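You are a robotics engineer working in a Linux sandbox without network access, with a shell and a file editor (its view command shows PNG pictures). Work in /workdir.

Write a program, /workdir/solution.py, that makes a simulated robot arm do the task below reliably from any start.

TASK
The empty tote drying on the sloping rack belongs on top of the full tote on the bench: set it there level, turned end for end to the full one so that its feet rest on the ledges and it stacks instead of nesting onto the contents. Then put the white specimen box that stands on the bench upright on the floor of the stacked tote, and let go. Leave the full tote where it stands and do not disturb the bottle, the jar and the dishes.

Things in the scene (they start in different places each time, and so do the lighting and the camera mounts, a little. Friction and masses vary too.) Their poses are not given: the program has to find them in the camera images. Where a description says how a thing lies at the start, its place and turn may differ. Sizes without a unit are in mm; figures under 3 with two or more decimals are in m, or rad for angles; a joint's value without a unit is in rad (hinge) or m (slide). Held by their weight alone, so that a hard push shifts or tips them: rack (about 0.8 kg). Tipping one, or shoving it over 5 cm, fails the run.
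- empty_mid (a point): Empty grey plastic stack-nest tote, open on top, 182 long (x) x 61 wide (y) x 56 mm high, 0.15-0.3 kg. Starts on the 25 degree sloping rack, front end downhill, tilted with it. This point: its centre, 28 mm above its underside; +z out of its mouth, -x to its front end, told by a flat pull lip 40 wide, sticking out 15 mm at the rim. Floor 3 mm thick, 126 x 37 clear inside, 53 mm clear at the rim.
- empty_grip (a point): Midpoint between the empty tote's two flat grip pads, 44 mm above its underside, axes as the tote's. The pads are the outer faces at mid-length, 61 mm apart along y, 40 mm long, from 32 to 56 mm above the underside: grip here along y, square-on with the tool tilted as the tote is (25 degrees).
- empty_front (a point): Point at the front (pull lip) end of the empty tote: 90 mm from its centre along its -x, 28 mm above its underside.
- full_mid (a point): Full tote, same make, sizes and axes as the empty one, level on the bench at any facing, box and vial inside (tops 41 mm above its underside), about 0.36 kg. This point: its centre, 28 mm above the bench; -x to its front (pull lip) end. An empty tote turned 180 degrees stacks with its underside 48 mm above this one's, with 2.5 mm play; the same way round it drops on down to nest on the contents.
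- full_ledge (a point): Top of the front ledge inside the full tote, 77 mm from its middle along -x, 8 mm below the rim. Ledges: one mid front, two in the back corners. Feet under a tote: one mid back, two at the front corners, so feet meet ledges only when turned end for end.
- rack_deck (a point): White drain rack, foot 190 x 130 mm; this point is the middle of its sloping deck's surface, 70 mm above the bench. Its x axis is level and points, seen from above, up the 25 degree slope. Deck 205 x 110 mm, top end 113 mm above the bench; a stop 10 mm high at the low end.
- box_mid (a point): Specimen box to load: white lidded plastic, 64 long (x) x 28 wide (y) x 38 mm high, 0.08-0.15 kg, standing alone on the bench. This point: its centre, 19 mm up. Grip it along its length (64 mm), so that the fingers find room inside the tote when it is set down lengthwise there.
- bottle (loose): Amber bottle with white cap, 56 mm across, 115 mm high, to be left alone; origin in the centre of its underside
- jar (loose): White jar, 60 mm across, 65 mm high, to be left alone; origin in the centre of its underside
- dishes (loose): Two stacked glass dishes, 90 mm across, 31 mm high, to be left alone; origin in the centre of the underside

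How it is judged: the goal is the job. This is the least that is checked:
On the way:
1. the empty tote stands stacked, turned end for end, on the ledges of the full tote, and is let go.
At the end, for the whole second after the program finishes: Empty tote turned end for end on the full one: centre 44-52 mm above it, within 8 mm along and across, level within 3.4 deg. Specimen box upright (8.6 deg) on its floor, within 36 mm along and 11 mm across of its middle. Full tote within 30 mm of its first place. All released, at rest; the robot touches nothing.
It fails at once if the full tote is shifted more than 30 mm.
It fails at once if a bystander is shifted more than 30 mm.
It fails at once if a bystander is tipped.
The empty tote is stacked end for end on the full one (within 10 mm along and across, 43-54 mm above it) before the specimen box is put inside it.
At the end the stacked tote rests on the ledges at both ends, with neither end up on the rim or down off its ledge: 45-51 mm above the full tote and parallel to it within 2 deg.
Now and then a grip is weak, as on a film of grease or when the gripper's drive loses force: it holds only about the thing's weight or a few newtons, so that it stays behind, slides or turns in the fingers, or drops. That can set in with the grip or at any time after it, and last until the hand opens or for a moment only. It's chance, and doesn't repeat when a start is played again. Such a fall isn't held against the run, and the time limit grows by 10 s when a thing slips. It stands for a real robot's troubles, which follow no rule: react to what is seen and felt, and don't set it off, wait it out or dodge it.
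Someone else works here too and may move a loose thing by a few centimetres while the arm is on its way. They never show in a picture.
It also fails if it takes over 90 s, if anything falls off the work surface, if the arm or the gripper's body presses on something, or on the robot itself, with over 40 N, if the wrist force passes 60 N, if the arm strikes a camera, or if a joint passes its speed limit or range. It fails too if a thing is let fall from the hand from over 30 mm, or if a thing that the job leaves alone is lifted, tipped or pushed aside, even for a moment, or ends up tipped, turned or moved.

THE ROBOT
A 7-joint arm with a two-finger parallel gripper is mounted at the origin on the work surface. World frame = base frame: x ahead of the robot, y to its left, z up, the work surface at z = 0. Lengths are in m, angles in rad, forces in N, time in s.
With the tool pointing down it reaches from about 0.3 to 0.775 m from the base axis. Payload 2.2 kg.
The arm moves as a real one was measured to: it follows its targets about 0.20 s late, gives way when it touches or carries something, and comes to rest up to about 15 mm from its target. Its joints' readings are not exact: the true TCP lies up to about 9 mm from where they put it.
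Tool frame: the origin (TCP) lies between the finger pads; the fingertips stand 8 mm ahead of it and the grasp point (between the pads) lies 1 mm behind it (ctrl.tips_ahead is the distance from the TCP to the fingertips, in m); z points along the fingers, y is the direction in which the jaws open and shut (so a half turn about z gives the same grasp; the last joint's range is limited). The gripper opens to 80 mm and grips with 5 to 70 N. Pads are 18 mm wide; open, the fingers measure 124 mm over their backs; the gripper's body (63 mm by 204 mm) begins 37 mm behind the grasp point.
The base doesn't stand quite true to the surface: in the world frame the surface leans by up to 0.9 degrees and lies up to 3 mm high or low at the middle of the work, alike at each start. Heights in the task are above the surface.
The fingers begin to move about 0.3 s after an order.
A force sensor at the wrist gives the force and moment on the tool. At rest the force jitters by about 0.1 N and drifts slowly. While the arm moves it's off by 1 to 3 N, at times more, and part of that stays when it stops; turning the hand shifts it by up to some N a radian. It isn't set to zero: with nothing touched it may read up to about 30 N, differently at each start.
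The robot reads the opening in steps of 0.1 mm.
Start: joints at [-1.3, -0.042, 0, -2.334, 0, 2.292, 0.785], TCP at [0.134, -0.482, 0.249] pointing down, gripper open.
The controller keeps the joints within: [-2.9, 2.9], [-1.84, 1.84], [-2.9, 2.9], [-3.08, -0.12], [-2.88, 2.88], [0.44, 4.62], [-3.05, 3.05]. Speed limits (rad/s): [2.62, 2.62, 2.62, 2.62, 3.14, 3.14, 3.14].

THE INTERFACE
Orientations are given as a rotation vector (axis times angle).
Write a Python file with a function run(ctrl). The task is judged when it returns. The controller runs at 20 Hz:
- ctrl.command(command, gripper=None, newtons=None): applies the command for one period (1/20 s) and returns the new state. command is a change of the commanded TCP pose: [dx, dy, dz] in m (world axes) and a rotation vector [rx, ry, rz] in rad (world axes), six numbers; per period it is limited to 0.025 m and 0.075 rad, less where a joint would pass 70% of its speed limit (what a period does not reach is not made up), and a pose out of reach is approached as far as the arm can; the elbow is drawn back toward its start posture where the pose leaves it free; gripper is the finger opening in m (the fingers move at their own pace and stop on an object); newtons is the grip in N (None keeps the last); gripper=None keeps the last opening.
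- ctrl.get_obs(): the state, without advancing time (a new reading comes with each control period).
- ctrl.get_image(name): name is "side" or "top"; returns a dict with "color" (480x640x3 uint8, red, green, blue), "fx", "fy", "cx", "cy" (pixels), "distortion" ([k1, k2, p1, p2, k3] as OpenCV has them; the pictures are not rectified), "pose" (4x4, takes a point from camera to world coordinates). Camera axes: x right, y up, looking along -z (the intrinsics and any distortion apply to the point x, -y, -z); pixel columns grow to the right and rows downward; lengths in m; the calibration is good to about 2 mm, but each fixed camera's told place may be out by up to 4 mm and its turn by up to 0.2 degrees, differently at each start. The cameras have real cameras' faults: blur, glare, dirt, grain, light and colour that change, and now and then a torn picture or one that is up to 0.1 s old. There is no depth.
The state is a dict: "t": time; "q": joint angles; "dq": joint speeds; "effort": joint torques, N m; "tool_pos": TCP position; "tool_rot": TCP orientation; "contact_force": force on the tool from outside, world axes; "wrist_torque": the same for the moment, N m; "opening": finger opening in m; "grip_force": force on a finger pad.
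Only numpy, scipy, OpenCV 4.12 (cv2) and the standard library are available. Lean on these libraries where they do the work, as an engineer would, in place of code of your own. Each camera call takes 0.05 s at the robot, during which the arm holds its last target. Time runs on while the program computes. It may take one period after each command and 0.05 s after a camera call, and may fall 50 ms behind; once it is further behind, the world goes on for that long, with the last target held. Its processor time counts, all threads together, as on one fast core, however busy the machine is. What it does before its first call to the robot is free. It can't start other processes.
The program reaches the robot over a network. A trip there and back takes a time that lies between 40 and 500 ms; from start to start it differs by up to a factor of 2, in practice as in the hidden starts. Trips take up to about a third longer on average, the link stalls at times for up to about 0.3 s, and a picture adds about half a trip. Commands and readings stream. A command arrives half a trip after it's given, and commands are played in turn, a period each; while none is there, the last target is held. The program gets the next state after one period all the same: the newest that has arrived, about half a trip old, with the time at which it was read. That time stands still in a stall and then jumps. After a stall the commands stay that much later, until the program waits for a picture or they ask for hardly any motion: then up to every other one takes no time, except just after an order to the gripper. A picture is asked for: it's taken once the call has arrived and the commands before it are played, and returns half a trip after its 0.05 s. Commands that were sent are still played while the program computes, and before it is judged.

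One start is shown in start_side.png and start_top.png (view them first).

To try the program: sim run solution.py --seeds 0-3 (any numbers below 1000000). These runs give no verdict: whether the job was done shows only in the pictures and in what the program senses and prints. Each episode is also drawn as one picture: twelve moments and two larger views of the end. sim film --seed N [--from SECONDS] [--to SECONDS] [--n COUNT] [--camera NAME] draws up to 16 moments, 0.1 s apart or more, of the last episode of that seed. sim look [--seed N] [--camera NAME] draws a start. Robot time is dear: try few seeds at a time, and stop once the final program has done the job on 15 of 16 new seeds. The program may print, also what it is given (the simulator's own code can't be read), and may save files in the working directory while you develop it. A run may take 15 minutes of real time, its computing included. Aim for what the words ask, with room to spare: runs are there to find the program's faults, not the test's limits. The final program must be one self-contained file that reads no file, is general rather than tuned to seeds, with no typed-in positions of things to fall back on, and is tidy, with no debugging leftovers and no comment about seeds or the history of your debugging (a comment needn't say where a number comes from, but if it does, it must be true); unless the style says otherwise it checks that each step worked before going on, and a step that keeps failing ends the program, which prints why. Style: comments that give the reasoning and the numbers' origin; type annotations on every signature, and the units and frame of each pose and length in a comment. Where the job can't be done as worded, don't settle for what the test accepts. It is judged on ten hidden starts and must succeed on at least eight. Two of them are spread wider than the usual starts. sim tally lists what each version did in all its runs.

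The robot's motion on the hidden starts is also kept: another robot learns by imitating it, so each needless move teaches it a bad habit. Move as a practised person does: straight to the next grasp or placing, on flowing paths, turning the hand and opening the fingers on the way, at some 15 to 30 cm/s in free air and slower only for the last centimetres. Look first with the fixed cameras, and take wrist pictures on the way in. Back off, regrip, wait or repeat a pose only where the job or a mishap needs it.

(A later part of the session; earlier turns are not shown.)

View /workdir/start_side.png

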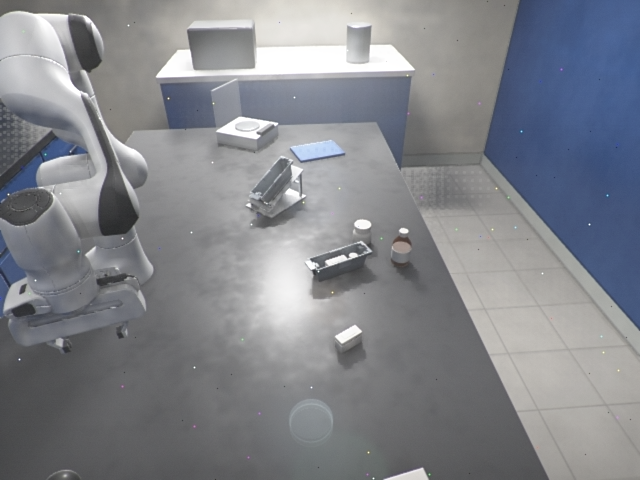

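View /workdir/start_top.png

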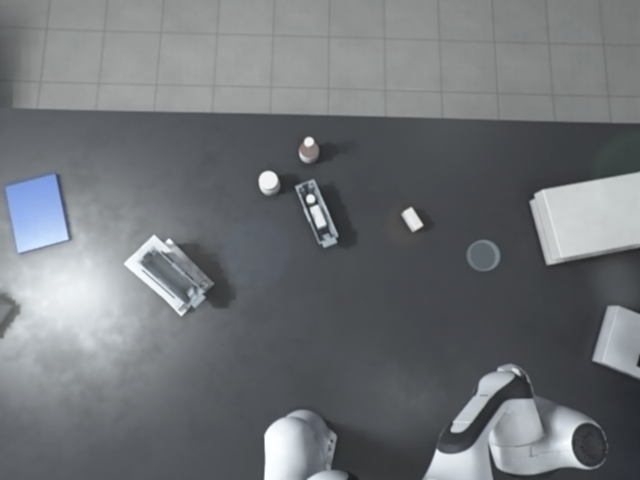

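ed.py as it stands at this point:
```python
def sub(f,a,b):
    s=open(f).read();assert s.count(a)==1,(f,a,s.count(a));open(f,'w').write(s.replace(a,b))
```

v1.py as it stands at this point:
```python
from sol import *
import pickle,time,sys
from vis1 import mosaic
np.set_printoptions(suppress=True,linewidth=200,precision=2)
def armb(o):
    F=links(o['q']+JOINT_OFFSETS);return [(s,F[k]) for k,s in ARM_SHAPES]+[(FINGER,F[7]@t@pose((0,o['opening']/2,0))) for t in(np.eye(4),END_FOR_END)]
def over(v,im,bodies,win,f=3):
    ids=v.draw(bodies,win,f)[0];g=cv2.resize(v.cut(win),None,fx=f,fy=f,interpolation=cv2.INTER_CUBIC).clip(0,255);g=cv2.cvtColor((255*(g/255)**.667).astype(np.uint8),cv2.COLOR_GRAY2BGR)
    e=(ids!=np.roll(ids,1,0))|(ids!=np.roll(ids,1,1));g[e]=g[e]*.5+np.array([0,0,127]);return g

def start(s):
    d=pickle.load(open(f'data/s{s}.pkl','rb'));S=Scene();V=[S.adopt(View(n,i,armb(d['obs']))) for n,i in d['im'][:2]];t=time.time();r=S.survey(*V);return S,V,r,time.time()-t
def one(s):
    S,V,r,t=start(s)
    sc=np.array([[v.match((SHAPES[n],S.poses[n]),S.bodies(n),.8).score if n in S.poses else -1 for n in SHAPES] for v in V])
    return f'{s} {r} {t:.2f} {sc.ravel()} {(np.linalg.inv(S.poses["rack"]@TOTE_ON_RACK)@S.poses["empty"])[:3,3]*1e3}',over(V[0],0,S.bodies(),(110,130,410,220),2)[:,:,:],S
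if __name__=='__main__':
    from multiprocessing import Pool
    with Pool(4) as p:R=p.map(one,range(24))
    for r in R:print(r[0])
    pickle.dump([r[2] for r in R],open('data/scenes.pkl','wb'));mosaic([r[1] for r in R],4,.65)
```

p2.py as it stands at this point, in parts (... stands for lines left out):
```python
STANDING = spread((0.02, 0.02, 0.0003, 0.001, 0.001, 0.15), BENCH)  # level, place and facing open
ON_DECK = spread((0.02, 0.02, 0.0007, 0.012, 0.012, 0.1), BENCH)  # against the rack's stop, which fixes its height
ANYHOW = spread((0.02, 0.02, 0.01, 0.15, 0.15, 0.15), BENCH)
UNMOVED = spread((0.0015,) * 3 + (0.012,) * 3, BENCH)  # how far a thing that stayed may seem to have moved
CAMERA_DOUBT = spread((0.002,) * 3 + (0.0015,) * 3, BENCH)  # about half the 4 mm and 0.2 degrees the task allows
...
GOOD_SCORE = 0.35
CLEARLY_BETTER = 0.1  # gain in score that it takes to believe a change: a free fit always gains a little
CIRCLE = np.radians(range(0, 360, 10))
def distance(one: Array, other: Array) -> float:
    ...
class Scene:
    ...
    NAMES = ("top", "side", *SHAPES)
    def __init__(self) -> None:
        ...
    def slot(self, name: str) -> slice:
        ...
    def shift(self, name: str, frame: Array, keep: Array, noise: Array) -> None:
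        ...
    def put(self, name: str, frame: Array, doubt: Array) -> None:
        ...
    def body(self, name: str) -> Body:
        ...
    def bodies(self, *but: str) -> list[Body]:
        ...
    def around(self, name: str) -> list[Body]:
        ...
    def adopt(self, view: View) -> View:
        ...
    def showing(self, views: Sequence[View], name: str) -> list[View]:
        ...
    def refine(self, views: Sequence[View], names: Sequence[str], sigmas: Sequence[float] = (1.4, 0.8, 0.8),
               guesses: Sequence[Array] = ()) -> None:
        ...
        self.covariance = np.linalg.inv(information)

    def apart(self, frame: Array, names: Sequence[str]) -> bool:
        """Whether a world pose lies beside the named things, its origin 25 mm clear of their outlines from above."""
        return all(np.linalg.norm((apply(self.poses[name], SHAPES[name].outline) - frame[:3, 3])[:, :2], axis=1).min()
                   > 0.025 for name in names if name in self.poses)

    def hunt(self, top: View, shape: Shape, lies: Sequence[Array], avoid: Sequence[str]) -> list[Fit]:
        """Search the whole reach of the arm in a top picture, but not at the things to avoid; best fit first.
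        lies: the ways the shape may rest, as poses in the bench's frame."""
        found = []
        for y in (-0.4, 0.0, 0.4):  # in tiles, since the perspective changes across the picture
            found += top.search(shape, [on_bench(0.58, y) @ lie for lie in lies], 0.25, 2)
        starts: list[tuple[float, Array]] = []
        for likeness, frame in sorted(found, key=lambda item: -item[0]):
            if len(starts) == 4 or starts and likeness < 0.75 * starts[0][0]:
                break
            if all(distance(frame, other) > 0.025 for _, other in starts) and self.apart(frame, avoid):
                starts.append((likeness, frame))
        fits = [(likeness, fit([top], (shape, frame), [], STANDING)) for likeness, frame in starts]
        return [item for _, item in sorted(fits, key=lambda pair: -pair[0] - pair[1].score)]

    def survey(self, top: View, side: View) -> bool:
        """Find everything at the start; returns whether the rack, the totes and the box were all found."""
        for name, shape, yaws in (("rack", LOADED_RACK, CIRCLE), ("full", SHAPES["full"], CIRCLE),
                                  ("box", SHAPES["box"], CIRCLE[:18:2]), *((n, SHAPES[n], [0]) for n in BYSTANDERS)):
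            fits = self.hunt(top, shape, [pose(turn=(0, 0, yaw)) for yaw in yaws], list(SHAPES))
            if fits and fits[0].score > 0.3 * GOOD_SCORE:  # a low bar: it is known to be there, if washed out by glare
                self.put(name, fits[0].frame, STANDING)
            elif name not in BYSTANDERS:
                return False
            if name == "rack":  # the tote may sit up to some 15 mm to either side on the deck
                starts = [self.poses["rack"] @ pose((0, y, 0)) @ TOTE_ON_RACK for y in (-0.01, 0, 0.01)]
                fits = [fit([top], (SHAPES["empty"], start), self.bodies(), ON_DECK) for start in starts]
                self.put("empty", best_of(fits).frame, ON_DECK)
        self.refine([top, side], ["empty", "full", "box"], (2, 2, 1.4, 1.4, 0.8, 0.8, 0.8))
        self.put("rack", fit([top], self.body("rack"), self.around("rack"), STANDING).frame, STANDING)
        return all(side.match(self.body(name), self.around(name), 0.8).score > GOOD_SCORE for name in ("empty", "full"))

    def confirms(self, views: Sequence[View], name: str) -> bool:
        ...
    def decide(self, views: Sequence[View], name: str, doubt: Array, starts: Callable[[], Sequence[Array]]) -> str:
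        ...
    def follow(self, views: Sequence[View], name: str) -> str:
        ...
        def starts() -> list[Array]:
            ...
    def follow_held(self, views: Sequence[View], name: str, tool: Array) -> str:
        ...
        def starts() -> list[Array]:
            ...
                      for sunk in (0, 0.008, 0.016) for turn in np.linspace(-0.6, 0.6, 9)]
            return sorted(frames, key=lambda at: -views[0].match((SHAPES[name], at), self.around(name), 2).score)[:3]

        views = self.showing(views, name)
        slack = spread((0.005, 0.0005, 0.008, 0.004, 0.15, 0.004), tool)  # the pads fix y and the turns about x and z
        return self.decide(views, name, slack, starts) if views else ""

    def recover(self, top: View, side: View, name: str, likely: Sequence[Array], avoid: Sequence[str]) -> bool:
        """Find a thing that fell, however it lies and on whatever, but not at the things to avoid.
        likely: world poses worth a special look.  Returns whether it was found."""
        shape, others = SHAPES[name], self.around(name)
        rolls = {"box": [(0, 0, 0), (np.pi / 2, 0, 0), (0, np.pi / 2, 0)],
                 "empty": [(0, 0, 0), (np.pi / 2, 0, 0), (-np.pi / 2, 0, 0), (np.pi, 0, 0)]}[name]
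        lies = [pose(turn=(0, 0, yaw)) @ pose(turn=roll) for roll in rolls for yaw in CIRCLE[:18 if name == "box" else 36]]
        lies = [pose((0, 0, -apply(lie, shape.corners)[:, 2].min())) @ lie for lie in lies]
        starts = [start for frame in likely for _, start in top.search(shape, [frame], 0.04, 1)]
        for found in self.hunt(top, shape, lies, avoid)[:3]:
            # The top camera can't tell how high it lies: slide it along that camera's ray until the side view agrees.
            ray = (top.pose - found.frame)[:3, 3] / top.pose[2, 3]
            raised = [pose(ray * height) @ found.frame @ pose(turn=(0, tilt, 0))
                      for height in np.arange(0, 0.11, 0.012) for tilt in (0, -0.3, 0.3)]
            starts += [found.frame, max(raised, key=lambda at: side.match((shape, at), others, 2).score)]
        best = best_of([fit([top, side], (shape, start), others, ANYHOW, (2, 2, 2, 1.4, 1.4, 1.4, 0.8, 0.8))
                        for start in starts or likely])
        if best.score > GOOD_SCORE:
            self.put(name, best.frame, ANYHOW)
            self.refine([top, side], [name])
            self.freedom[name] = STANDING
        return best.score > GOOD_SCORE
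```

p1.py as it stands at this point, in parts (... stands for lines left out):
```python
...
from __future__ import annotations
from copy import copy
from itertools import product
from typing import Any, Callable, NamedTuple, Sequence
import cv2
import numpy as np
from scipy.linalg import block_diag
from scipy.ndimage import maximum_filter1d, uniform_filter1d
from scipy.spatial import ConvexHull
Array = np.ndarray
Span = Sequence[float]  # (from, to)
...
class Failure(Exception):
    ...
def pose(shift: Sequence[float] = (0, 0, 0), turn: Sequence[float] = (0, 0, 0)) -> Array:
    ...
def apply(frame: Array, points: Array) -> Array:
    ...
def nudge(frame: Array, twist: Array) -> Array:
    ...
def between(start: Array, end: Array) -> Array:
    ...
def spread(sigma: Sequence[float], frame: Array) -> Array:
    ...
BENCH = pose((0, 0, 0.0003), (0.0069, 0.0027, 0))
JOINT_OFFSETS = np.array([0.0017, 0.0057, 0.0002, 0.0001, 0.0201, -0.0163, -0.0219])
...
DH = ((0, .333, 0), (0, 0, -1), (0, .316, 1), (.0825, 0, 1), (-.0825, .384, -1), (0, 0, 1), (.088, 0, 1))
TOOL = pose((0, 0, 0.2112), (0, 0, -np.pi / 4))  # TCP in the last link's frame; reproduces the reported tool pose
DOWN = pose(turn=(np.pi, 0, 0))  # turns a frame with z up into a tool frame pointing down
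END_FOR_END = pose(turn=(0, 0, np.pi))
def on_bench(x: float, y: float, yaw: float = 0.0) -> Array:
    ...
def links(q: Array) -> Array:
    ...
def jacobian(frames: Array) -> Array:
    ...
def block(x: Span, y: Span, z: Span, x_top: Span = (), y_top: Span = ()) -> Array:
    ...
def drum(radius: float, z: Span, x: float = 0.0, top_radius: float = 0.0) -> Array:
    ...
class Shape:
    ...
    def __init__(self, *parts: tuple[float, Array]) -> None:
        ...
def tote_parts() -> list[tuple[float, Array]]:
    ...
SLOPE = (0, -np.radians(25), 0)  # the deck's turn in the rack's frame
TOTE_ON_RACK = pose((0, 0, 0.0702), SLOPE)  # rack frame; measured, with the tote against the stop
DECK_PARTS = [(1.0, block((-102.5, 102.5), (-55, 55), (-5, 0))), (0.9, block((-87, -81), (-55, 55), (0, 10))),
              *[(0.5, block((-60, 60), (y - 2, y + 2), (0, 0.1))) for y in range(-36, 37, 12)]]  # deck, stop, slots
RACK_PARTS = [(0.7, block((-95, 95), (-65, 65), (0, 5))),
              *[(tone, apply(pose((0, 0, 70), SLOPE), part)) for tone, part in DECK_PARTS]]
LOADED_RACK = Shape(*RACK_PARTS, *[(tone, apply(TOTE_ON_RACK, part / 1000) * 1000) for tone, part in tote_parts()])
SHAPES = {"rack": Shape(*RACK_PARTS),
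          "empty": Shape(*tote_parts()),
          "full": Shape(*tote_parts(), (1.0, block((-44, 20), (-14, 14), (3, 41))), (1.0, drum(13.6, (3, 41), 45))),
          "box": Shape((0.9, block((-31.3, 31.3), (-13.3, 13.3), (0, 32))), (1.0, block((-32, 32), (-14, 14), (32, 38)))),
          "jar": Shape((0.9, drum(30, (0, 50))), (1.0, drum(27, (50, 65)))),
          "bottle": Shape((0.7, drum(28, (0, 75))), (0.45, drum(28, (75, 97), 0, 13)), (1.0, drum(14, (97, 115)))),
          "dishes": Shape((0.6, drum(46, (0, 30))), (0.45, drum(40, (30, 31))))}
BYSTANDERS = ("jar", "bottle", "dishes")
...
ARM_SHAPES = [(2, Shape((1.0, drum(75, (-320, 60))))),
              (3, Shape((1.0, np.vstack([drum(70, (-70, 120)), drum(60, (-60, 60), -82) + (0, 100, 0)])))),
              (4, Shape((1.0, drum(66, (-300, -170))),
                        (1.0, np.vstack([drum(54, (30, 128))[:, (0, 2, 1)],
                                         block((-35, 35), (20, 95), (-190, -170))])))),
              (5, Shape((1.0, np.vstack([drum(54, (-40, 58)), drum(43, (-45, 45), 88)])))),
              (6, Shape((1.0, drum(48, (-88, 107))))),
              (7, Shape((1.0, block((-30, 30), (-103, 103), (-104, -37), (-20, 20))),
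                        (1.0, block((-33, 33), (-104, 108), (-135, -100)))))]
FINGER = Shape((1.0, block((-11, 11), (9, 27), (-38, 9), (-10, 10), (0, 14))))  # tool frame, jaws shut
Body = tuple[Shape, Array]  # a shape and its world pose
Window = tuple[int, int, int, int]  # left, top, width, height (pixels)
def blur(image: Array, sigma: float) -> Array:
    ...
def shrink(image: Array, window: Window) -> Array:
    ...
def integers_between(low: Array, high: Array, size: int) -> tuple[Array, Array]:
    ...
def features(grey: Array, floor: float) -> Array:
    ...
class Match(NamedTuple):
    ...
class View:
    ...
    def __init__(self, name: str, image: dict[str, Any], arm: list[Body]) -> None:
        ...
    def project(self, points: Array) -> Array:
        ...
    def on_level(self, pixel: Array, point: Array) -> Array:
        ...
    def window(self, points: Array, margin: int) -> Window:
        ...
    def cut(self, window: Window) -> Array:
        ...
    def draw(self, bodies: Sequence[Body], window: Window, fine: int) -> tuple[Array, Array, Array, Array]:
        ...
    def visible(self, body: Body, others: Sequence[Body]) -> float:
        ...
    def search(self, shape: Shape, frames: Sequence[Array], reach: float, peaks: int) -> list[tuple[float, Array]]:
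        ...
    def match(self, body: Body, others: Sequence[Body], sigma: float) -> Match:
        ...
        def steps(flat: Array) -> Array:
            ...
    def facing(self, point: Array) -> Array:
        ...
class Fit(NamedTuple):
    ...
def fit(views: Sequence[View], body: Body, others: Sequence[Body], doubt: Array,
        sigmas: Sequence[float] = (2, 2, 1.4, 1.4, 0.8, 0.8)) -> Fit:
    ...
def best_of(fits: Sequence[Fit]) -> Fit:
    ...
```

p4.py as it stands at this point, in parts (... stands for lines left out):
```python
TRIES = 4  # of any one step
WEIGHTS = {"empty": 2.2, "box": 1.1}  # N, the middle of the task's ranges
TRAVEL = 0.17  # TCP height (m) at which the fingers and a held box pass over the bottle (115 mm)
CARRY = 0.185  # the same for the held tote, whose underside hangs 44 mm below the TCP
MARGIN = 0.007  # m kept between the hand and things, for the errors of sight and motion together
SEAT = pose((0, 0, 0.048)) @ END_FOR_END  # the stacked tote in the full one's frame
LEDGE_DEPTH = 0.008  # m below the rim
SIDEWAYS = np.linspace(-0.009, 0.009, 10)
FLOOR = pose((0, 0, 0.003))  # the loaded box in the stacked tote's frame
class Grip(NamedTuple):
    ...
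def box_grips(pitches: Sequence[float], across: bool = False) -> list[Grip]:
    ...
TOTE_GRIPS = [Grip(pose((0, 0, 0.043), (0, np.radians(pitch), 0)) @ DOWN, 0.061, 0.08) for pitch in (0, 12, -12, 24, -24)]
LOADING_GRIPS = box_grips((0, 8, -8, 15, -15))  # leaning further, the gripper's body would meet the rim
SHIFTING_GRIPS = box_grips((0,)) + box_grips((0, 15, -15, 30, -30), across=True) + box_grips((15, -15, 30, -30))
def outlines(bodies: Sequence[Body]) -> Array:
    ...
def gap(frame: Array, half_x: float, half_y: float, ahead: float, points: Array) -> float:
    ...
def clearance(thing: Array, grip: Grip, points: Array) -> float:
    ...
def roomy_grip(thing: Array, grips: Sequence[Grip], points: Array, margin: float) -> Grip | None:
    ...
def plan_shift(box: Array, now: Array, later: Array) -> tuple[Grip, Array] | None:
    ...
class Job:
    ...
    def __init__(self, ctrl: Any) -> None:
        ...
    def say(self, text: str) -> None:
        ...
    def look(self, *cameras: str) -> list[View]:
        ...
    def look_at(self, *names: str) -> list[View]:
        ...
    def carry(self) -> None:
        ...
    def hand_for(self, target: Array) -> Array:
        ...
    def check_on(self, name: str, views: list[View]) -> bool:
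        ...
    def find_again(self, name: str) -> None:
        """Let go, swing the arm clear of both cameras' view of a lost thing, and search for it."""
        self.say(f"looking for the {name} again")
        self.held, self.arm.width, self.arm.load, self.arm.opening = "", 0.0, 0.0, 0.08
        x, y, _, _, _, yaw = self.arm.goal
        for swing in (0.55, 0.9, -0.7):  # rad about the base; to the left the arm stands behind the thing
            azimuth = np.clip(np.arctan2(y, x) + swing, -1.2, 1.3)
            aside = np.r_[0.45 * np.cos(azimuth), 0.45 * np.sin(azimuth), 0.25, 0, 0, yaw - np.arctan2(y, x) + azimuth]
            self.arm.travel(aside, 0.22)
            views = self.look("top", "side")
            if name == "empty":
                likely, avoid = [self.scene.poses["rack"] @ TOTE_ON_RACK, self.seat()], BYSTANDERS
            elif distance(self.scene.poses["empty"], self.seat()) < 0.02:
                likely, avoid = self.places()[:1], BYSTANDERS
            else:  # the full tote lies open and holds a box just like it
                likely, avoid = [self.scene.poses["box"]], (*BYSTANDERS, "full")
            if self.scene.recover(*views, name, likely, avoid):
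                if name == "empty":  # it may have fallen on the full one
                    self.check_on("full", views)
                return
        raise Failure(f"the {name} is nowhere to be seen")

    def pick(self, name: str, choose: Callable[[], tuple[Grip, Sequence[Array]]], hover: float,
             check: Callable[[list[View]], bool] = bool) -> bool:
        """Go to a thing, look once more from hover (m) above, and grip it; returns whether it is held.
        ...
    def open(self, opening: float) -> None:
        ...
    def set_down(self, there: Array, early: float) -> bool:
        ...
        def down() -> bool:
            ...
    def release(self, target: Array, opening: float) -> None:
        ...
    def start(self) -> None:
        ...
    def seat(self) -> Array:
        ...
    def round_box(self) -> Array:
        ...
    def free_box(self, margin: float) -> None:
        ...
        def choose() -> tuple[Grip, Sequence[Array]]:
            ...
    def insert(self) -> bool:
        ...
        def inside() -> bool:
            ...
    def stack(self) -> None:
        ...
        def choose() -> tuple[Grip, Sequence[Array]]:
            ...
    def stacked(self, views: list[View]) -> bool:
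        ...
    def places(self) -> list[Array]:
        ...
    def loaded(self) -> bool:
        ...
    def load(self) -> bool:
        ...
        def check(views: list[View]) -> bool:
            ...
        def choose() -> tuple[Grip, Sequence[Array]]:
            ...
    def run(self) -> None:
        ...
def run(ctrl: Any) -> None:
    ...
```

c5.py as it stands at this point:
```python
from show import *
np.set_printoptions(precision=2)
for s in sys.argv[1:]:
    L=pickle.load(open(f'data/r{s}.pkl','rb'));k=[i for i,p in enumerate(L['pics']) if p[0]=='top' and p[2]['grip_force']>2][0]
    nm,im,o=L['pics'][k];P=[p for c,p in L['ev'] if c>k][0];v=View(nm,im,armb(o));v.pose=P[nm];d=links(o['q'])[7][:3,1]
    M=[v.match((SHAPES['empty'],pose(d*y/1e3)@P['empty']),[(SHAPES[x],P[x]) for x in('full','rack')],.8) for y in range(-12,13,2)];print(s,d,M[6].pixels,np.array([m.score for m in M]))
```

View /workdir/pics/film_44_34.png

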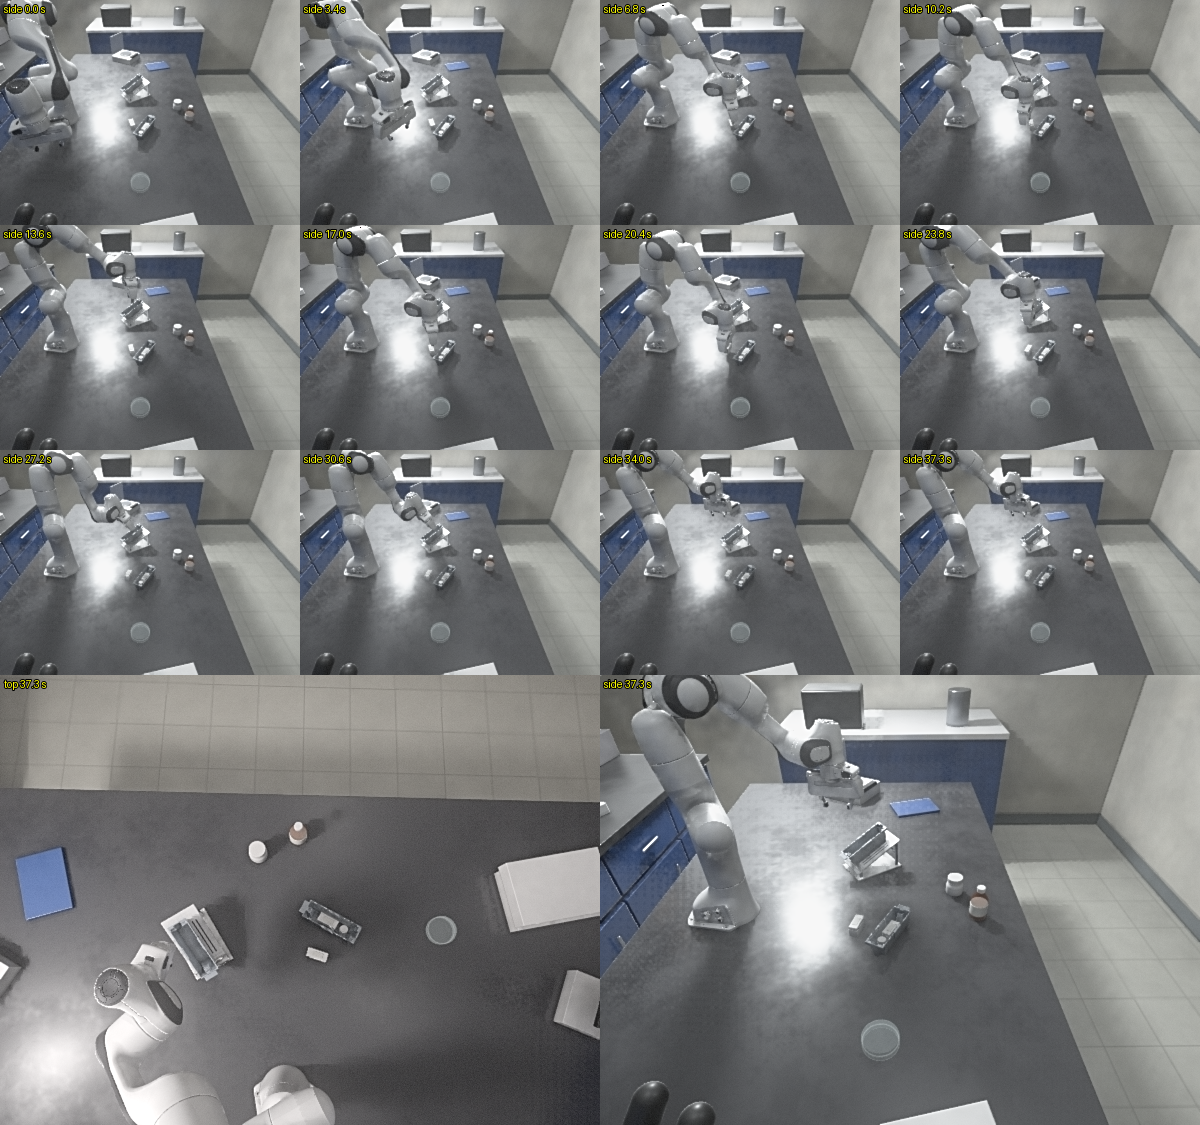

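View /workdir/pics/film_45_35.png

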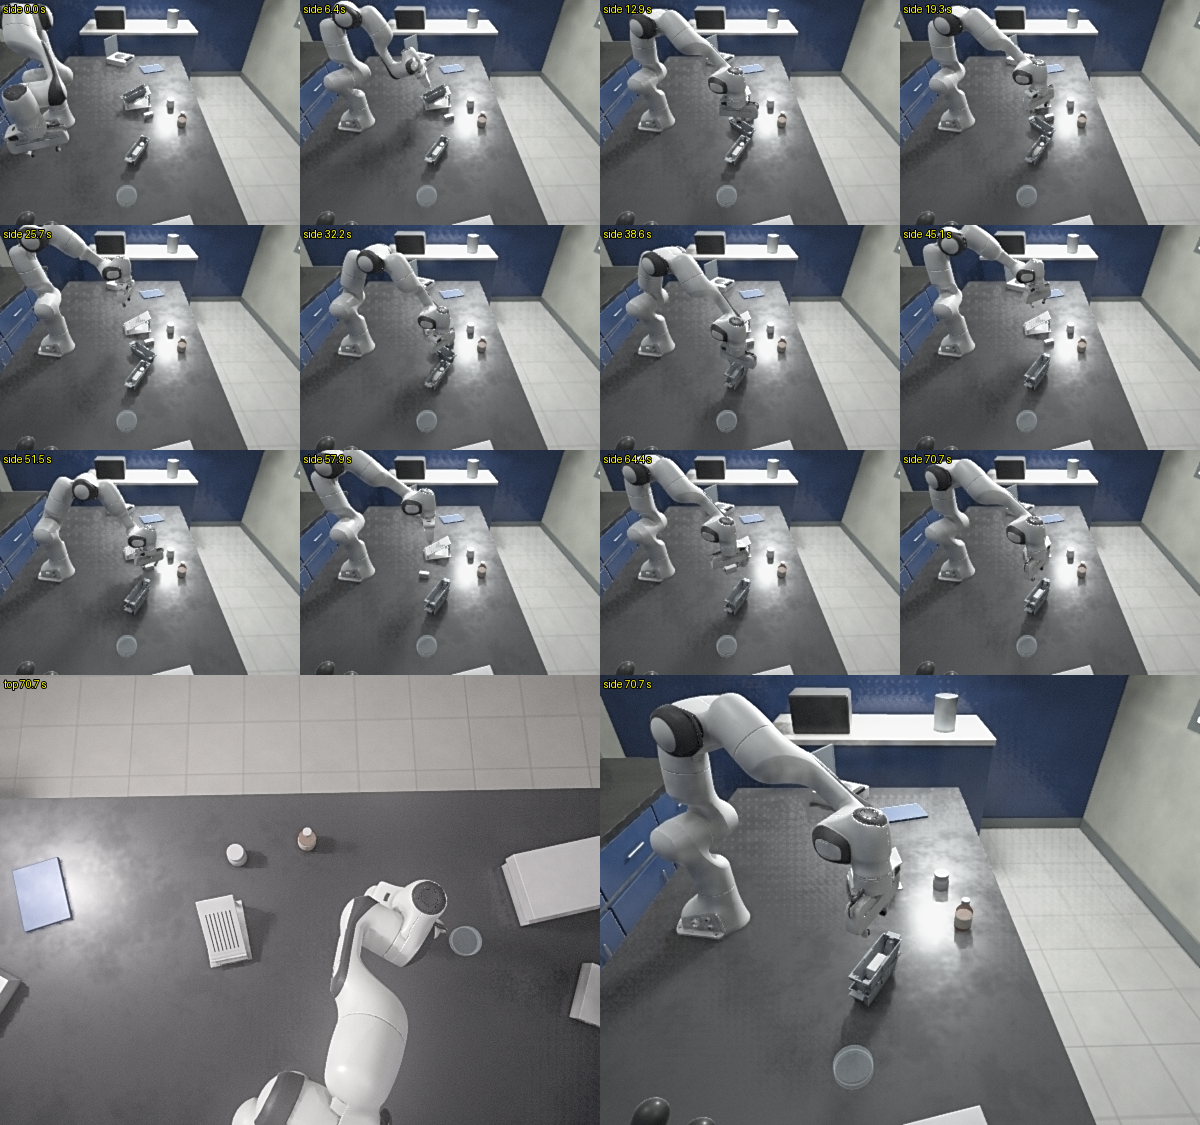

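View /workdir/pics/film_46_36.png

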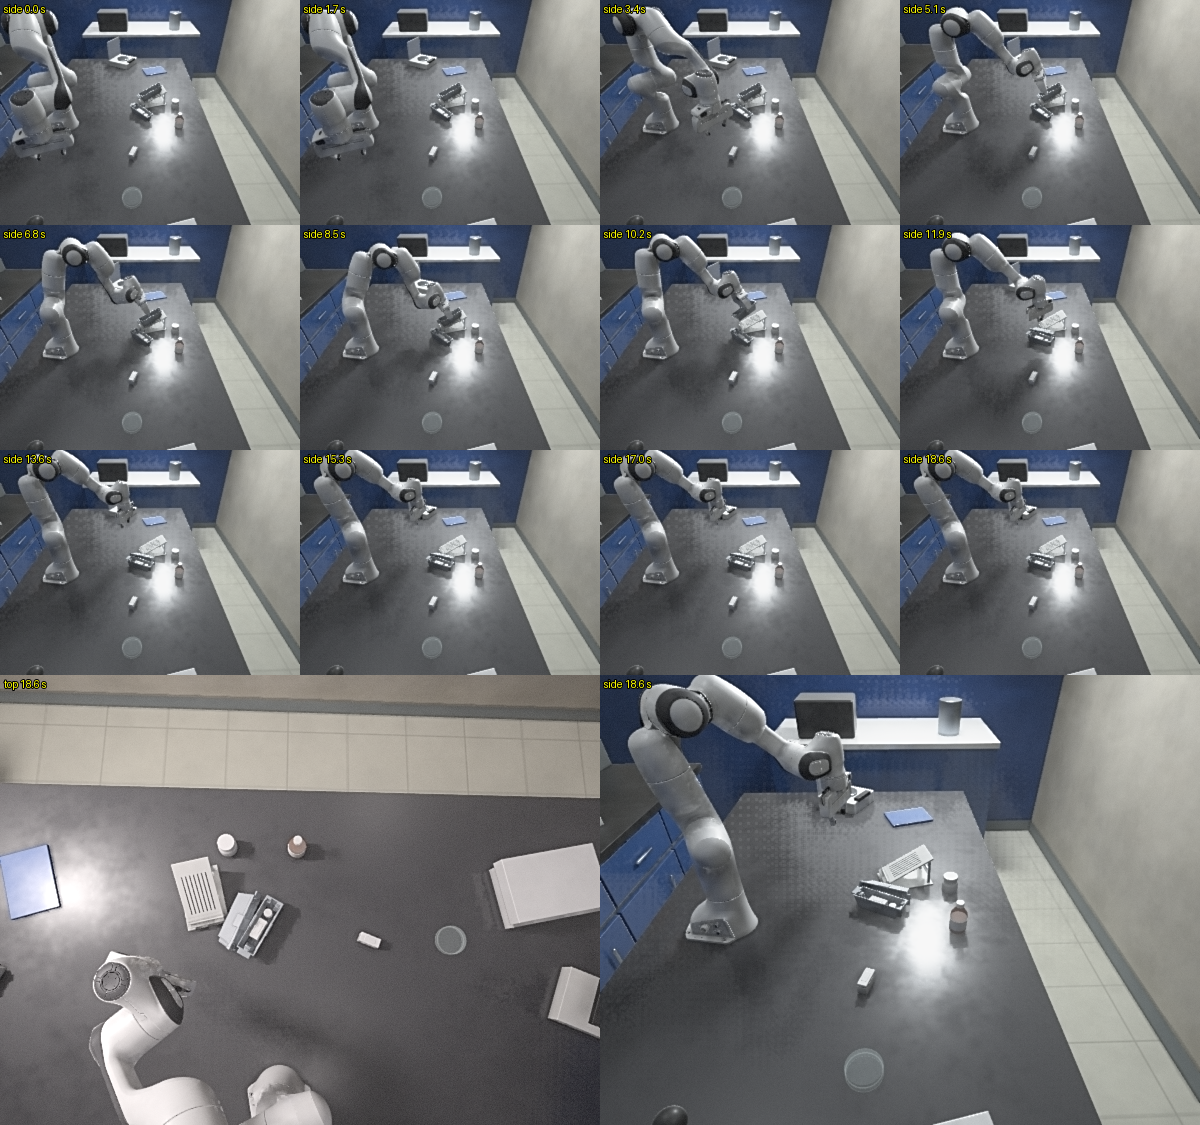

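```bash
cd /workdir; export OPENBLAS_NUM_THREADS=1; python3 - <<'E'
import pickle,numpy as np,glob
np.set_printoptions(precision=3,suppress=True,linewidth=200)
for s in pickle.load(open('data/r35.pkl','rb'))['steps']:
    o=s[2]
    if 21.8<o['t']<23.8:print(round(o['t'],2),round(o['opening'],5),round(o['grip_force'],1),o['contact_force'],o['tool_pos'])
for f in glob.glob('data/r[0-9]*.pkl'):
    G=np.array([s[2]['grip_force'] for s in pickle.load(open(f,'rb'))['steps']]);print(f,((G>1)&(G<39)).sum(),end='; ')
E
```

```text
21.84 0.07385 0.0 [-5.74   0.094 -1.339] [ 0.523 -0.099  0.042]
21.9 0.06831 0.0 [-5.801  0.085 -1.443] [ 0.523 -0.099  0.042]
21.93 0.06507 0.0 [-5.645  0.061 -1.403] [ 0.523 -0.099  0.042]
21.97 0.06183 0.0 [-5.75  -0.118 -1.425] [ 0.523 -0.099  0.042]
22.05 0.06075 40.0 [-5.87   0.012 -1.71 ] [ 0.523 -0.099  0.042]
22.1 0.06075 40.0 [-5.884 -0.065 -1.584] [ 0.523 -0.099  0.042]
22.15 0.06075 40.0 [-5.984 -0.032 -1.633] [ 0.523 -0.099  0.042]
22.58 0.06075 40.0 [-5.695 -0.221 -1.417] [ 0.523 -0.099  0.042]
22.63 0.06075 40.0 [-5.852 -0.107 -1.527] [ 0.523 -0.099  0.042]
22.69 0.06075 40.0 [-5.915 -0.201 -1.518] [ 0.523 -0.099  0.042]
22.71 0.06075 40.0 [-5.747 -0.169 -1.587] [ 0.523 -0.099  0.042]
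22.81 0.06075 40.0 [-5.932  0.009 -2.171] [ 0.523 -0.099  0.042]
22.84 0.06075 40.0 [-5.802  0.015 -2.928] [ 0.523 -0.099  0.042]
22.89 0.06075 40.0 [-6.133  0.056 -3.131] [ 0.523 -0.099  0.043]
22.96 0.06075 40.0 [-5.457 -0.436 -3.672] [ 0.523 -0.099  0.043]
23.0 0.06075 40.0 [-5.678 -0.039 -3.595] [ 0.524 -0.099  0.044]
23.05 0.06075 40.0 [-5.829  0.204 -4.275] [ 0.524 -0.099  0.045]
23.1 0.06075 40.0 [-6.478 -0.209 -3.764] [ 0.524 -0.099  0.048]
23.14 0.06075 40.0 [-6.023  0.115 -3.646] [ 0.524 -0.099  0.05 ]
23.2 0.06075 40.0 [-6.772 -0.06  -5.306] [ 0.525 -0.1    0.054]
23.23 0.06089 22.9 [-5.869 -0.18  -5.132] [ 0.525 -0.1    0.056]
23.27 0.06089 13.1 [-7.009 -1.    -3.608] [ 0.526 -0.1    0.061]
23.33 0.06089 12.2 [-6.228  0.19  -3.472] [ 0.527 -0.1    0.069]
23.38 0.05724 0.0 [-6.127  0.067 -2.862] [ 0.528 -0.101  0.076]
23.45 0.04401 0.0 [-5.165 -1.447 -0.786] [ 0.529 -0.101  0.088]
23.5 0.03388 0.0 [-5.274 -1.211 -1.765] [ 0.53  -0.101  0.099]
23.55 0.02389 0.0 [-5.268 -0.216 -1.184] [ 0.53  -0.101  0.11 ]
23.57 0.0189 0.0 [-5.082 -0.611 -1.172] [ 0.531 -0.101  0.115]
23.62 0.00891 0.0 [-4.468  1.452 -1.645] [ 0.531 -0.101  0.126]
23.7 0.00189 0.0 [-6.844 -0.985 -1.69 ] [ 0.531 -0.1    0.143]
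23.74 0.00081 0.0 [-7.344 -1.078 -3.251] [ 0.531 -0.1    0.151]
23.79 0.0004 0.0 [-6.502 -0.01  -2.219] [ 0.53  -0.101  0.161]
data/r34.pkl 1; data/r2.pkl 0; data/r32.pkl 0; data/r30.pkl 0; data/r33.pkl 1; data/r36.pkl 0; data/r35.pkl 9; data/r1.pkl 2; data/r12.pkl 2; data/r9.pkl 0; data/r31.pkl 0; data/r4.pkl 2; data/r3.pkl 0;
```

```bash
cd /workdir; export OPENBLAS_NUM_THREADS=1; python3 - <<'E'
from ed import sub
sub('p2.py','''lies: Sequence[Array], avoid: Sequence[str]) -> list[Fit]:
        """Search the whole reach of the arm in a top picture, but not at the things to avoid; best fit first.
        lies: the ways the shape may rest, as poses in the bench's frame."""''','''lies: Sequence[Array], possible: Callable[[Array], bool]) -> list[Fit]:
        """Search the whole reach of the arm in a top picture, at the world poses that are possible; best fit first.
        lies: the ways the shape may rest, as poses in the bench's frame."""''')
sub('p2.py','and self.apart(frame, avoid):','and possible(frame):')
sub('p2.py','for yaw in yaws], list(SHAPES))','for yaw in yaws], lambda at: self.apart(at, list(SHAPES)))')
s=open('p2.py').read();a=s.index("    def recover(")
s=s[:a]+'''    def recover(self, top: View, side: View, name: str, likely: Sequence[Array]) -> bool:
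        """Find a thing that fell, however it lies and on whatever; returns whether it was found.
        likely: world poses worth a special look."""
        shape, others = SHAPES[name], self.around(name)
        twin = self.poses["full"] @ (PACKED_BOX if name == "box" else np.eye(4))  # looks just like it

        def possible(frame: Array) -> bool:
            mistaken = min(distance(frame, twin), distance(frame, twin @ END_FOR_END)) < 0.025
            return self.apart(frame, BYSTANDERS) and not mistaken

        rolls, yaws = {"box": ([(np.pi / 2, 0, 0), (0, np.pi / 2, 0)], CIRCLE[:18]),
                       "empty": ([(np.pi / 2, 0, 0), (-np.pi / 2, 0, 0), (np.pi, 0, 0)], CIRCLE)}[name]
        lies = [pose(turn=(0, 0, yaw)) @ pose(turn=roll) for roll in [(0, 0, 0), *rolls] for yaw in yaws]
        lies = [pose((0, 0, -apply(lie, shape.corners)[:, 2].min())) @ lie for lie in lies]
        starts = [start for frame in likely for _, start in top.search(shape, [frame], 0.04, 1)]
        for found in self.hunt(top, shape, lies, possible)[:3]:
            # The top camera can't tell how high it lies: slide it along that camera's ray until the side view agrees.
            ray = (top.pose - found.frame)[:3, 3] / top.pose[2, 3]
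            raised = [pose(ray * height) @ found.frame @ pose(turn=(0, tilt, 0))
                      for height in np.arange(0, 0.11, 0.012) for tilt in (0, -0.3, 0.3)]
            starts += [found.frame, max(raised, key=lambda at: side.match((shape, at), others, 2).score)]
        fits = [fit([top, side], (shape, at), others, ANYHOW, (2, 2, 2, 1.4, 1.4, 1.4, 0.8, 0.8)) for at in starts]
        fits = [item for item in fits if item.score > GOOD_SCORE and possible(item.frame)]
        if not fits:
            return False
        frame, doubt = best_of(fits).frame, ANYHOW
        lie = np.linalg.inv(BENCH) @ frame
        if abs(lie[2, 3]) < 0.005 and lie[2, 2] > np.cos(0.15):  # so nearly flat on the bench that it must be so
            frame, doubt = on_bench(*lie[:2, 3], np.arctan2(lie[1, 0], lie[0, 0])), STANDING
        self.put(name, frame, doubt)
        self.refine([top, side], [name])
        self.freedom[name] = STANDING
        return True
'''
open('p2.py','w').write(s)
sub('p1.py','''SHAPES = {"rack"''','''PACKED_BOX = pose((-0.012, 0, 0.003))  # the box that the full tote already holds, in that tote's frame
SHAPES = {"rack"''')
s=open('p4.py').read();a=s.index('''            if name == "empty":
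                likely, avoid''');b=s.index('        raise Failure(f"the {name} is nowhere')
s=s[:a]+'''            if name == "empty":
                likely, struck = [self.scene.poses["rack"] @ TOTE_ON_RACK, self.seat()], ["full", "box"]
            else:
                likely, struck = self.places()[:1], []
            if self.scene.recover(*views, name, likely):
                for other in struck:  # a falling tote can knock these aside
                    self.check_on(other, views)
                return
'''+s[b:]
open('p4.py','w').write(s)
E
cat p1.py p2.py p3.py p4.py > sol.py; cat > v6.py <<'E'
from v1 import *
for s in sys.argv[1:]:
    L=pickle.load(open(f'data/r{s}.pkl','rb'));P=L['pics']
    for k in range(2,len(P)-1):
        if P[k][0]=='top' and P[k+1][0]=='side' and P[k][2]['tool_pos'][2]>.235:
            pre=[p for c,p in L['ev'] if c<=k][-1];post=[p for c,p in L['ev'] if c>k][0]
            name=max(('box','empty'),key=lambda n:distance(pre[n],post[n]))
            for name in ('empty','box'):
                S=Scene()
                for n,f in pre.items():S.put(n,f,UNMOVED)
                V=[S.adopt(View(n,i,armb(o))) for n,i,o in P[k:k+2]];t=time.time()
                r=S.recover(*V,name,[pre['rack']@TOTE_ON_RACK,pre['full']@SEAT] if name=='empty' else [pre['empty']@FLOOR])
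                print(s,round(P[k][2]['t'],1),name,r,S.poses[name][:3,3]*1e3,S.poses[name][2,:3],[round(v.match(S.body(name),S.around(name),.8).score,2) for v in V],'%.1fs'%(time.time()-t))
E
python3 v6.py 34 35 36 1
```

```text
34 12.2 empty True [526.27 -98.01   1.74] [0.3  0.09 0.95] [0.71, 0.5] 2.8s
34 12.2 box True [426.05 -95.75  -1.5 ] [0.01 0.   1.  ] [0.89, 0.85] 0.5s
34 33.1 empty True [431.77 285.33  72.21] [ 0.42 -0.    0.91] [0.59, 0.71] 2.5s
34 33.1 box True [404.15 -93.74  -1.44] [0.01 0.   1.  ] [0.93, 0.94] 0.5s
35 15.0 empty True [ 518.5  -100.38   -1.79] [-0.01  0.    1.  ] [0.9, 0.89] 2.6s
35 15.0 box True [559.79  37.33  21.73] [ 0.    0.99 -0.11] [0.95, 0.63] 0.6s
35 25.8 empty True [ 524.9  -101.63   -1.82] [-0.01  0.    1.  ] [0.89, 0.88] 2.4s
35 25.8 box True [562.63  20.58  -1.07] [0.   0.01 1.  ] [0.9, 0.89] 0.5s
35 45.9 empty True [ 500.03 -285.33   45.37] [ 0.01 -0.01  1.  ] [0.82, 0.83] 2.3s
35 45.9 box True [564.5   16.85  -1.1 ] [-0.    0.01  1.  ] [0.87, 0.87] 0.5s
35 56.3 empty True [ 500.01 -285.21   45.43] [ 0.   -0.01  1.  ] [0.82, 0.83] 2.3s
35 56.3 box True [407.84 -46.76  -1.12] [ 0.   -0.01  1.  ] [0.91, 0.9] 0.7s
36 14.0 empty True [508.79 163.12  23.52] [ 0.02 -0.98  0.22] [0.82, 0.63] 2.7s
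36 14.0 box True [ 443.74 -274.31   -2.79] [0.01 0.01 1.  ] [0.97, 0.94] 0.5s
1 24.2 empty True [ 572.68 -668.42   56.27] [0.   0.01 1.  ] [0.39, 0.6] 2.3s
1 24.2 box True [ 418.74 -165.33   60.26] [ 0.02  0.99 -0.14] [0.94, 0.76] 0.5s
1 50.3 empty True [545.48  57.93  47.4 ] [-0.    0.04  1.  ] [0.71, 0.71] 2.3s
1 50.3 box True [ 642.36 -672.89   39.27] [-0.01 -0.37  0.93] [0.74, 0.89] 0.7s
```

```bash
cd /workdir; export OPENBLAS_NUM_THREADS=1; sed -i 's/^        fits = \[item for item in fits if item.score > GOOD_SCORE and possible(item.frame)\]/        for f,a in zip(fits,starts):print("     ",a[:3,3]*1e3,f.frame[:3,3]*1e3,f.frame[2,:3],round(f.score,2),f.pixels,possible(f.frame))\n&/' sol.py; python3 v6.py 1;  python3 v6.py 35 | head -18; python3 - <<'E'
import pickle,cv2,numpy as np
J=[]
for s,t in((1,24.2),(35,15.0)):
    P=pickle.load(open(f'data/r{s}.pkl','rb'))['pics'];k=np.argmin([abs(p[2]['t']-t) for p in P]);J.append(np.hstack([P[k][1]['color'],P[k+1][1]['color']])[...,::-1])
cv2.imwrite('z.png',np.vstack(J))
E
```

View /workdir/z.png

```text
      [529.17 336.51  71.39] [526.34 344.01  81.51] [0.44 0.14 0.89] 0.49 3416 True
      [546.2   57.18  47.14] [545.34  60.57  43.8 ] [-0.01  0.02  1.  ] 0.61 2809 True
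      [ 592.47 -696.56   -6.11] [ 594.08 -702.98   -9.25] [ 0.   -0.07  1.  ] 0.52 2280 True
      [ 580.54 -666.21   54.17] [ 582.57 -672.89   54.03] [-0.   -0.09  1.  ] 0.49 5809 True
      [ 579.67 -699.23   -6.09] [ 575.62 -681.52  -17.27] [ 0.01 -0.34  0.94] 0.72 2279 True
      [ 568.33 -668.76   54.19] [ 573.04 -668.57   54.21] [0.02 0.01 1.  ] 0.5 6067 True
      [524.64 359.13   1.36] [528.7  364.39   5.21] [0.18 0.1  0.98] 0.53 898 True
      [522.88 355.45  13.35] [531.48 355.1   24.29] [0.42 0.02 0.91] 0.78 1819 True
1 24.2 empty True [ 572.68 -668.42   56.27] [0.   0.01 1.  ] [0.39, 0.6] 2.2s
      [515.12  49.77  50.07] [516.51  58.65  52.42] [ 0.06 -0.02  1.  ] 0.71 221 True
      [ 425.78 -179.59   -2.08] [ 426.2  -178.9    -2.54] [0.   0.03 1.  ] 0.78 1063 True
      [ 425.78 -179.59   -2.08] [ 426.2  -178.9    -2.54] [0.   0.03 1.  ] 0.78 1063 True
      [ 424.29 -163.76   12.03] [ 423.73 -164.16   19.71] [-0.   1.   0.1] 0.81 1119 True
      [ 421.79 -160.33   47.69] [ 420.82 -158.87   50.71] [ 0.01  0.99 -0.12] 0.85 1210 True
1 24.2 box True [ 418.74 -165.33   60.26] [ 0.02  0.99 -0.14] [0.94, 0.76] 0.5s
      [529.22 339.29  71.41] [527.65 344.14  82.49] [0.45 0.16 0.88] 0.5 3529 True
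      [546.89  57.18  47.19] [545.39  61.77  44.61] [-0.    0.04  1.  ] 0.7 3671 True
      [558.15  64.1   -0.76] [558.91  64.51  -4.6 ] [-0.02 -0.04  1.  ] 0.62 1623 False
      [549.88  60.24  47.27] [545.43  61.78  44.61] [0.   0.04 1.  ] 0.7 3666 True
      [ 592.82 -696.97   -6.11] [ 594.45 -703.07   -9.71] [ 0.   -0.06  1.  ] 0.54 2275 True
      [ 580.89 -666.62   54.17] [ 582.29 -673.42   53.95] [-0.   -0.09  1.  ] 0.49 5780 True
      [ 580.05 -699.57   -6.09] [ 576.19 -681.84  -17.48] [ 0.01 -0.34  0.94] 0.71 2275 True
      [ 568.71 -669.09   54.19] [ 573.48 -669.14   54.04] [0.02 0.01 1.  ] 0.52 6045 True
1 50.3 empty True [545.48  57.93  47.4 ] [-0.    0.04  1.  ] [0.71, 0.71] 2.4s
      [545.59  56.79  49.96] [548.26  58.09  50.34] [-0.01  0.01  1.  ] 0.91 578 True
      [556.26  79.27  13.35] [556.26  79.27  13.35] [-0.    1.   -0.01] 0.0 0 True
      [546.02  73.75  72.73] [545.39  71.19  73.88] [-0.    0.99  0.14] 0.87 707 True
      [ 652.07 -681.32   -6.16] [ 656.61 -685.23   -3.04] [ 0.09 -0.17  0.98] 0.75 499 True
      [ 640.33 -657.62   42.07] [ 643.17 -669.06   38.38] [-0.   -0.25  0.97] 0.81 1307 True
      [451.12  42.36  13.37] [453.94  67.36  -4.34] [0.03 1.   0.09] 0.39 380 True
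      [445.74  38.54  72.76] [445.72  62.76  62.72] [0.17 0.98 0.06] 0.56 635 True
1 50.3 box True [ 642.36 -672.89   39.27] [-0.01 -0.37  0.93] [0.74, 0.89] 0.8s
      [506.62 222.07  70.67] [504.01 222.26  68.7 ] [ 0.42 -0.03  0.91] 0.45 2602 True
      [ 487.47 -283.16   45.02] [ 491.14 -287.35   52.51] [0.01 0.04 1.  ] 0.25 4703 True
      [518.61 -98.1   -1.78] [518.27 -97.67  -1.87] [-0.01  0.01  1.  ] 0.89 3906 True
      [518.61 -98.1   -1.78] [518.27 -97.67  -1.87] [-0.01  0.01  1.  ] 0.89 3906 True
      [492.94 237.96   0.62] [501.52 239.48   5.92] [0.21 0.01 0.98] 0.6 997 True
      [486.62 224.57  60.59] [493.4  227.59  70.67] [0.4  0.11 0.91] 0.5 2547 True
      [ 533.12 -294.38   27.33] [ 533.33 -289.62   31.53] [ 0.1  -0.99 -0.02] 0.27 3961 True
      [ 521.62 -278.08  109.53] [ 521.82 -271.99  105.25] [ 0.05 -0.99  0.11] 0.13 4980 True
35 15.0 empty True [ 518.5  -100.38   -1.79] [-0.01  0.    1.  ] [0.9, 0.89] 2.6s
      [459.72 234.07  73.21] [453.6  237.87  80.12] [0.4  0.22 0.89] 0.23 516 True
      [566.4   17.81  -1.1 ] [564.94  20.33  -2.41] [-0.02  0.11  0.99] 0.68 926 True
      [566.4   17.81  -1.1 ] [564.94  20.33  -2.41] [-0.02  0.11  0.99] 0.68 926 True
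      [563.92  34.27  13.01] [560.5   34.66  22.7 ] [ 0.01  1.   -0.1 ] 0.75 1002 True
      [561.98  33.5   24.89] [560.32  34.55  22.99] [ 0.01  0.99 -0.1 ] 0.75 997 True
35 15.0 box True [559.79  37.33  21.73] [ 0.    0.99 -0.11] [0.95, 0.63] 0.5s
      [516.48 156.92  70.19] [513.33 147.03  81.68] [ 0.43 -0.15  0.89] 0.11 2846 True
      [ 487.56 -283.35   45.01] [ 489.71 -286.25   52.21] [-0.01 -0.    1.  ] 0.26 4693 True
      [ 524.33 -100.     -1.8 ] [524.02 -99.5   -1.66] [-0.02  0.01  1.  ] 0.88 3904 True
```

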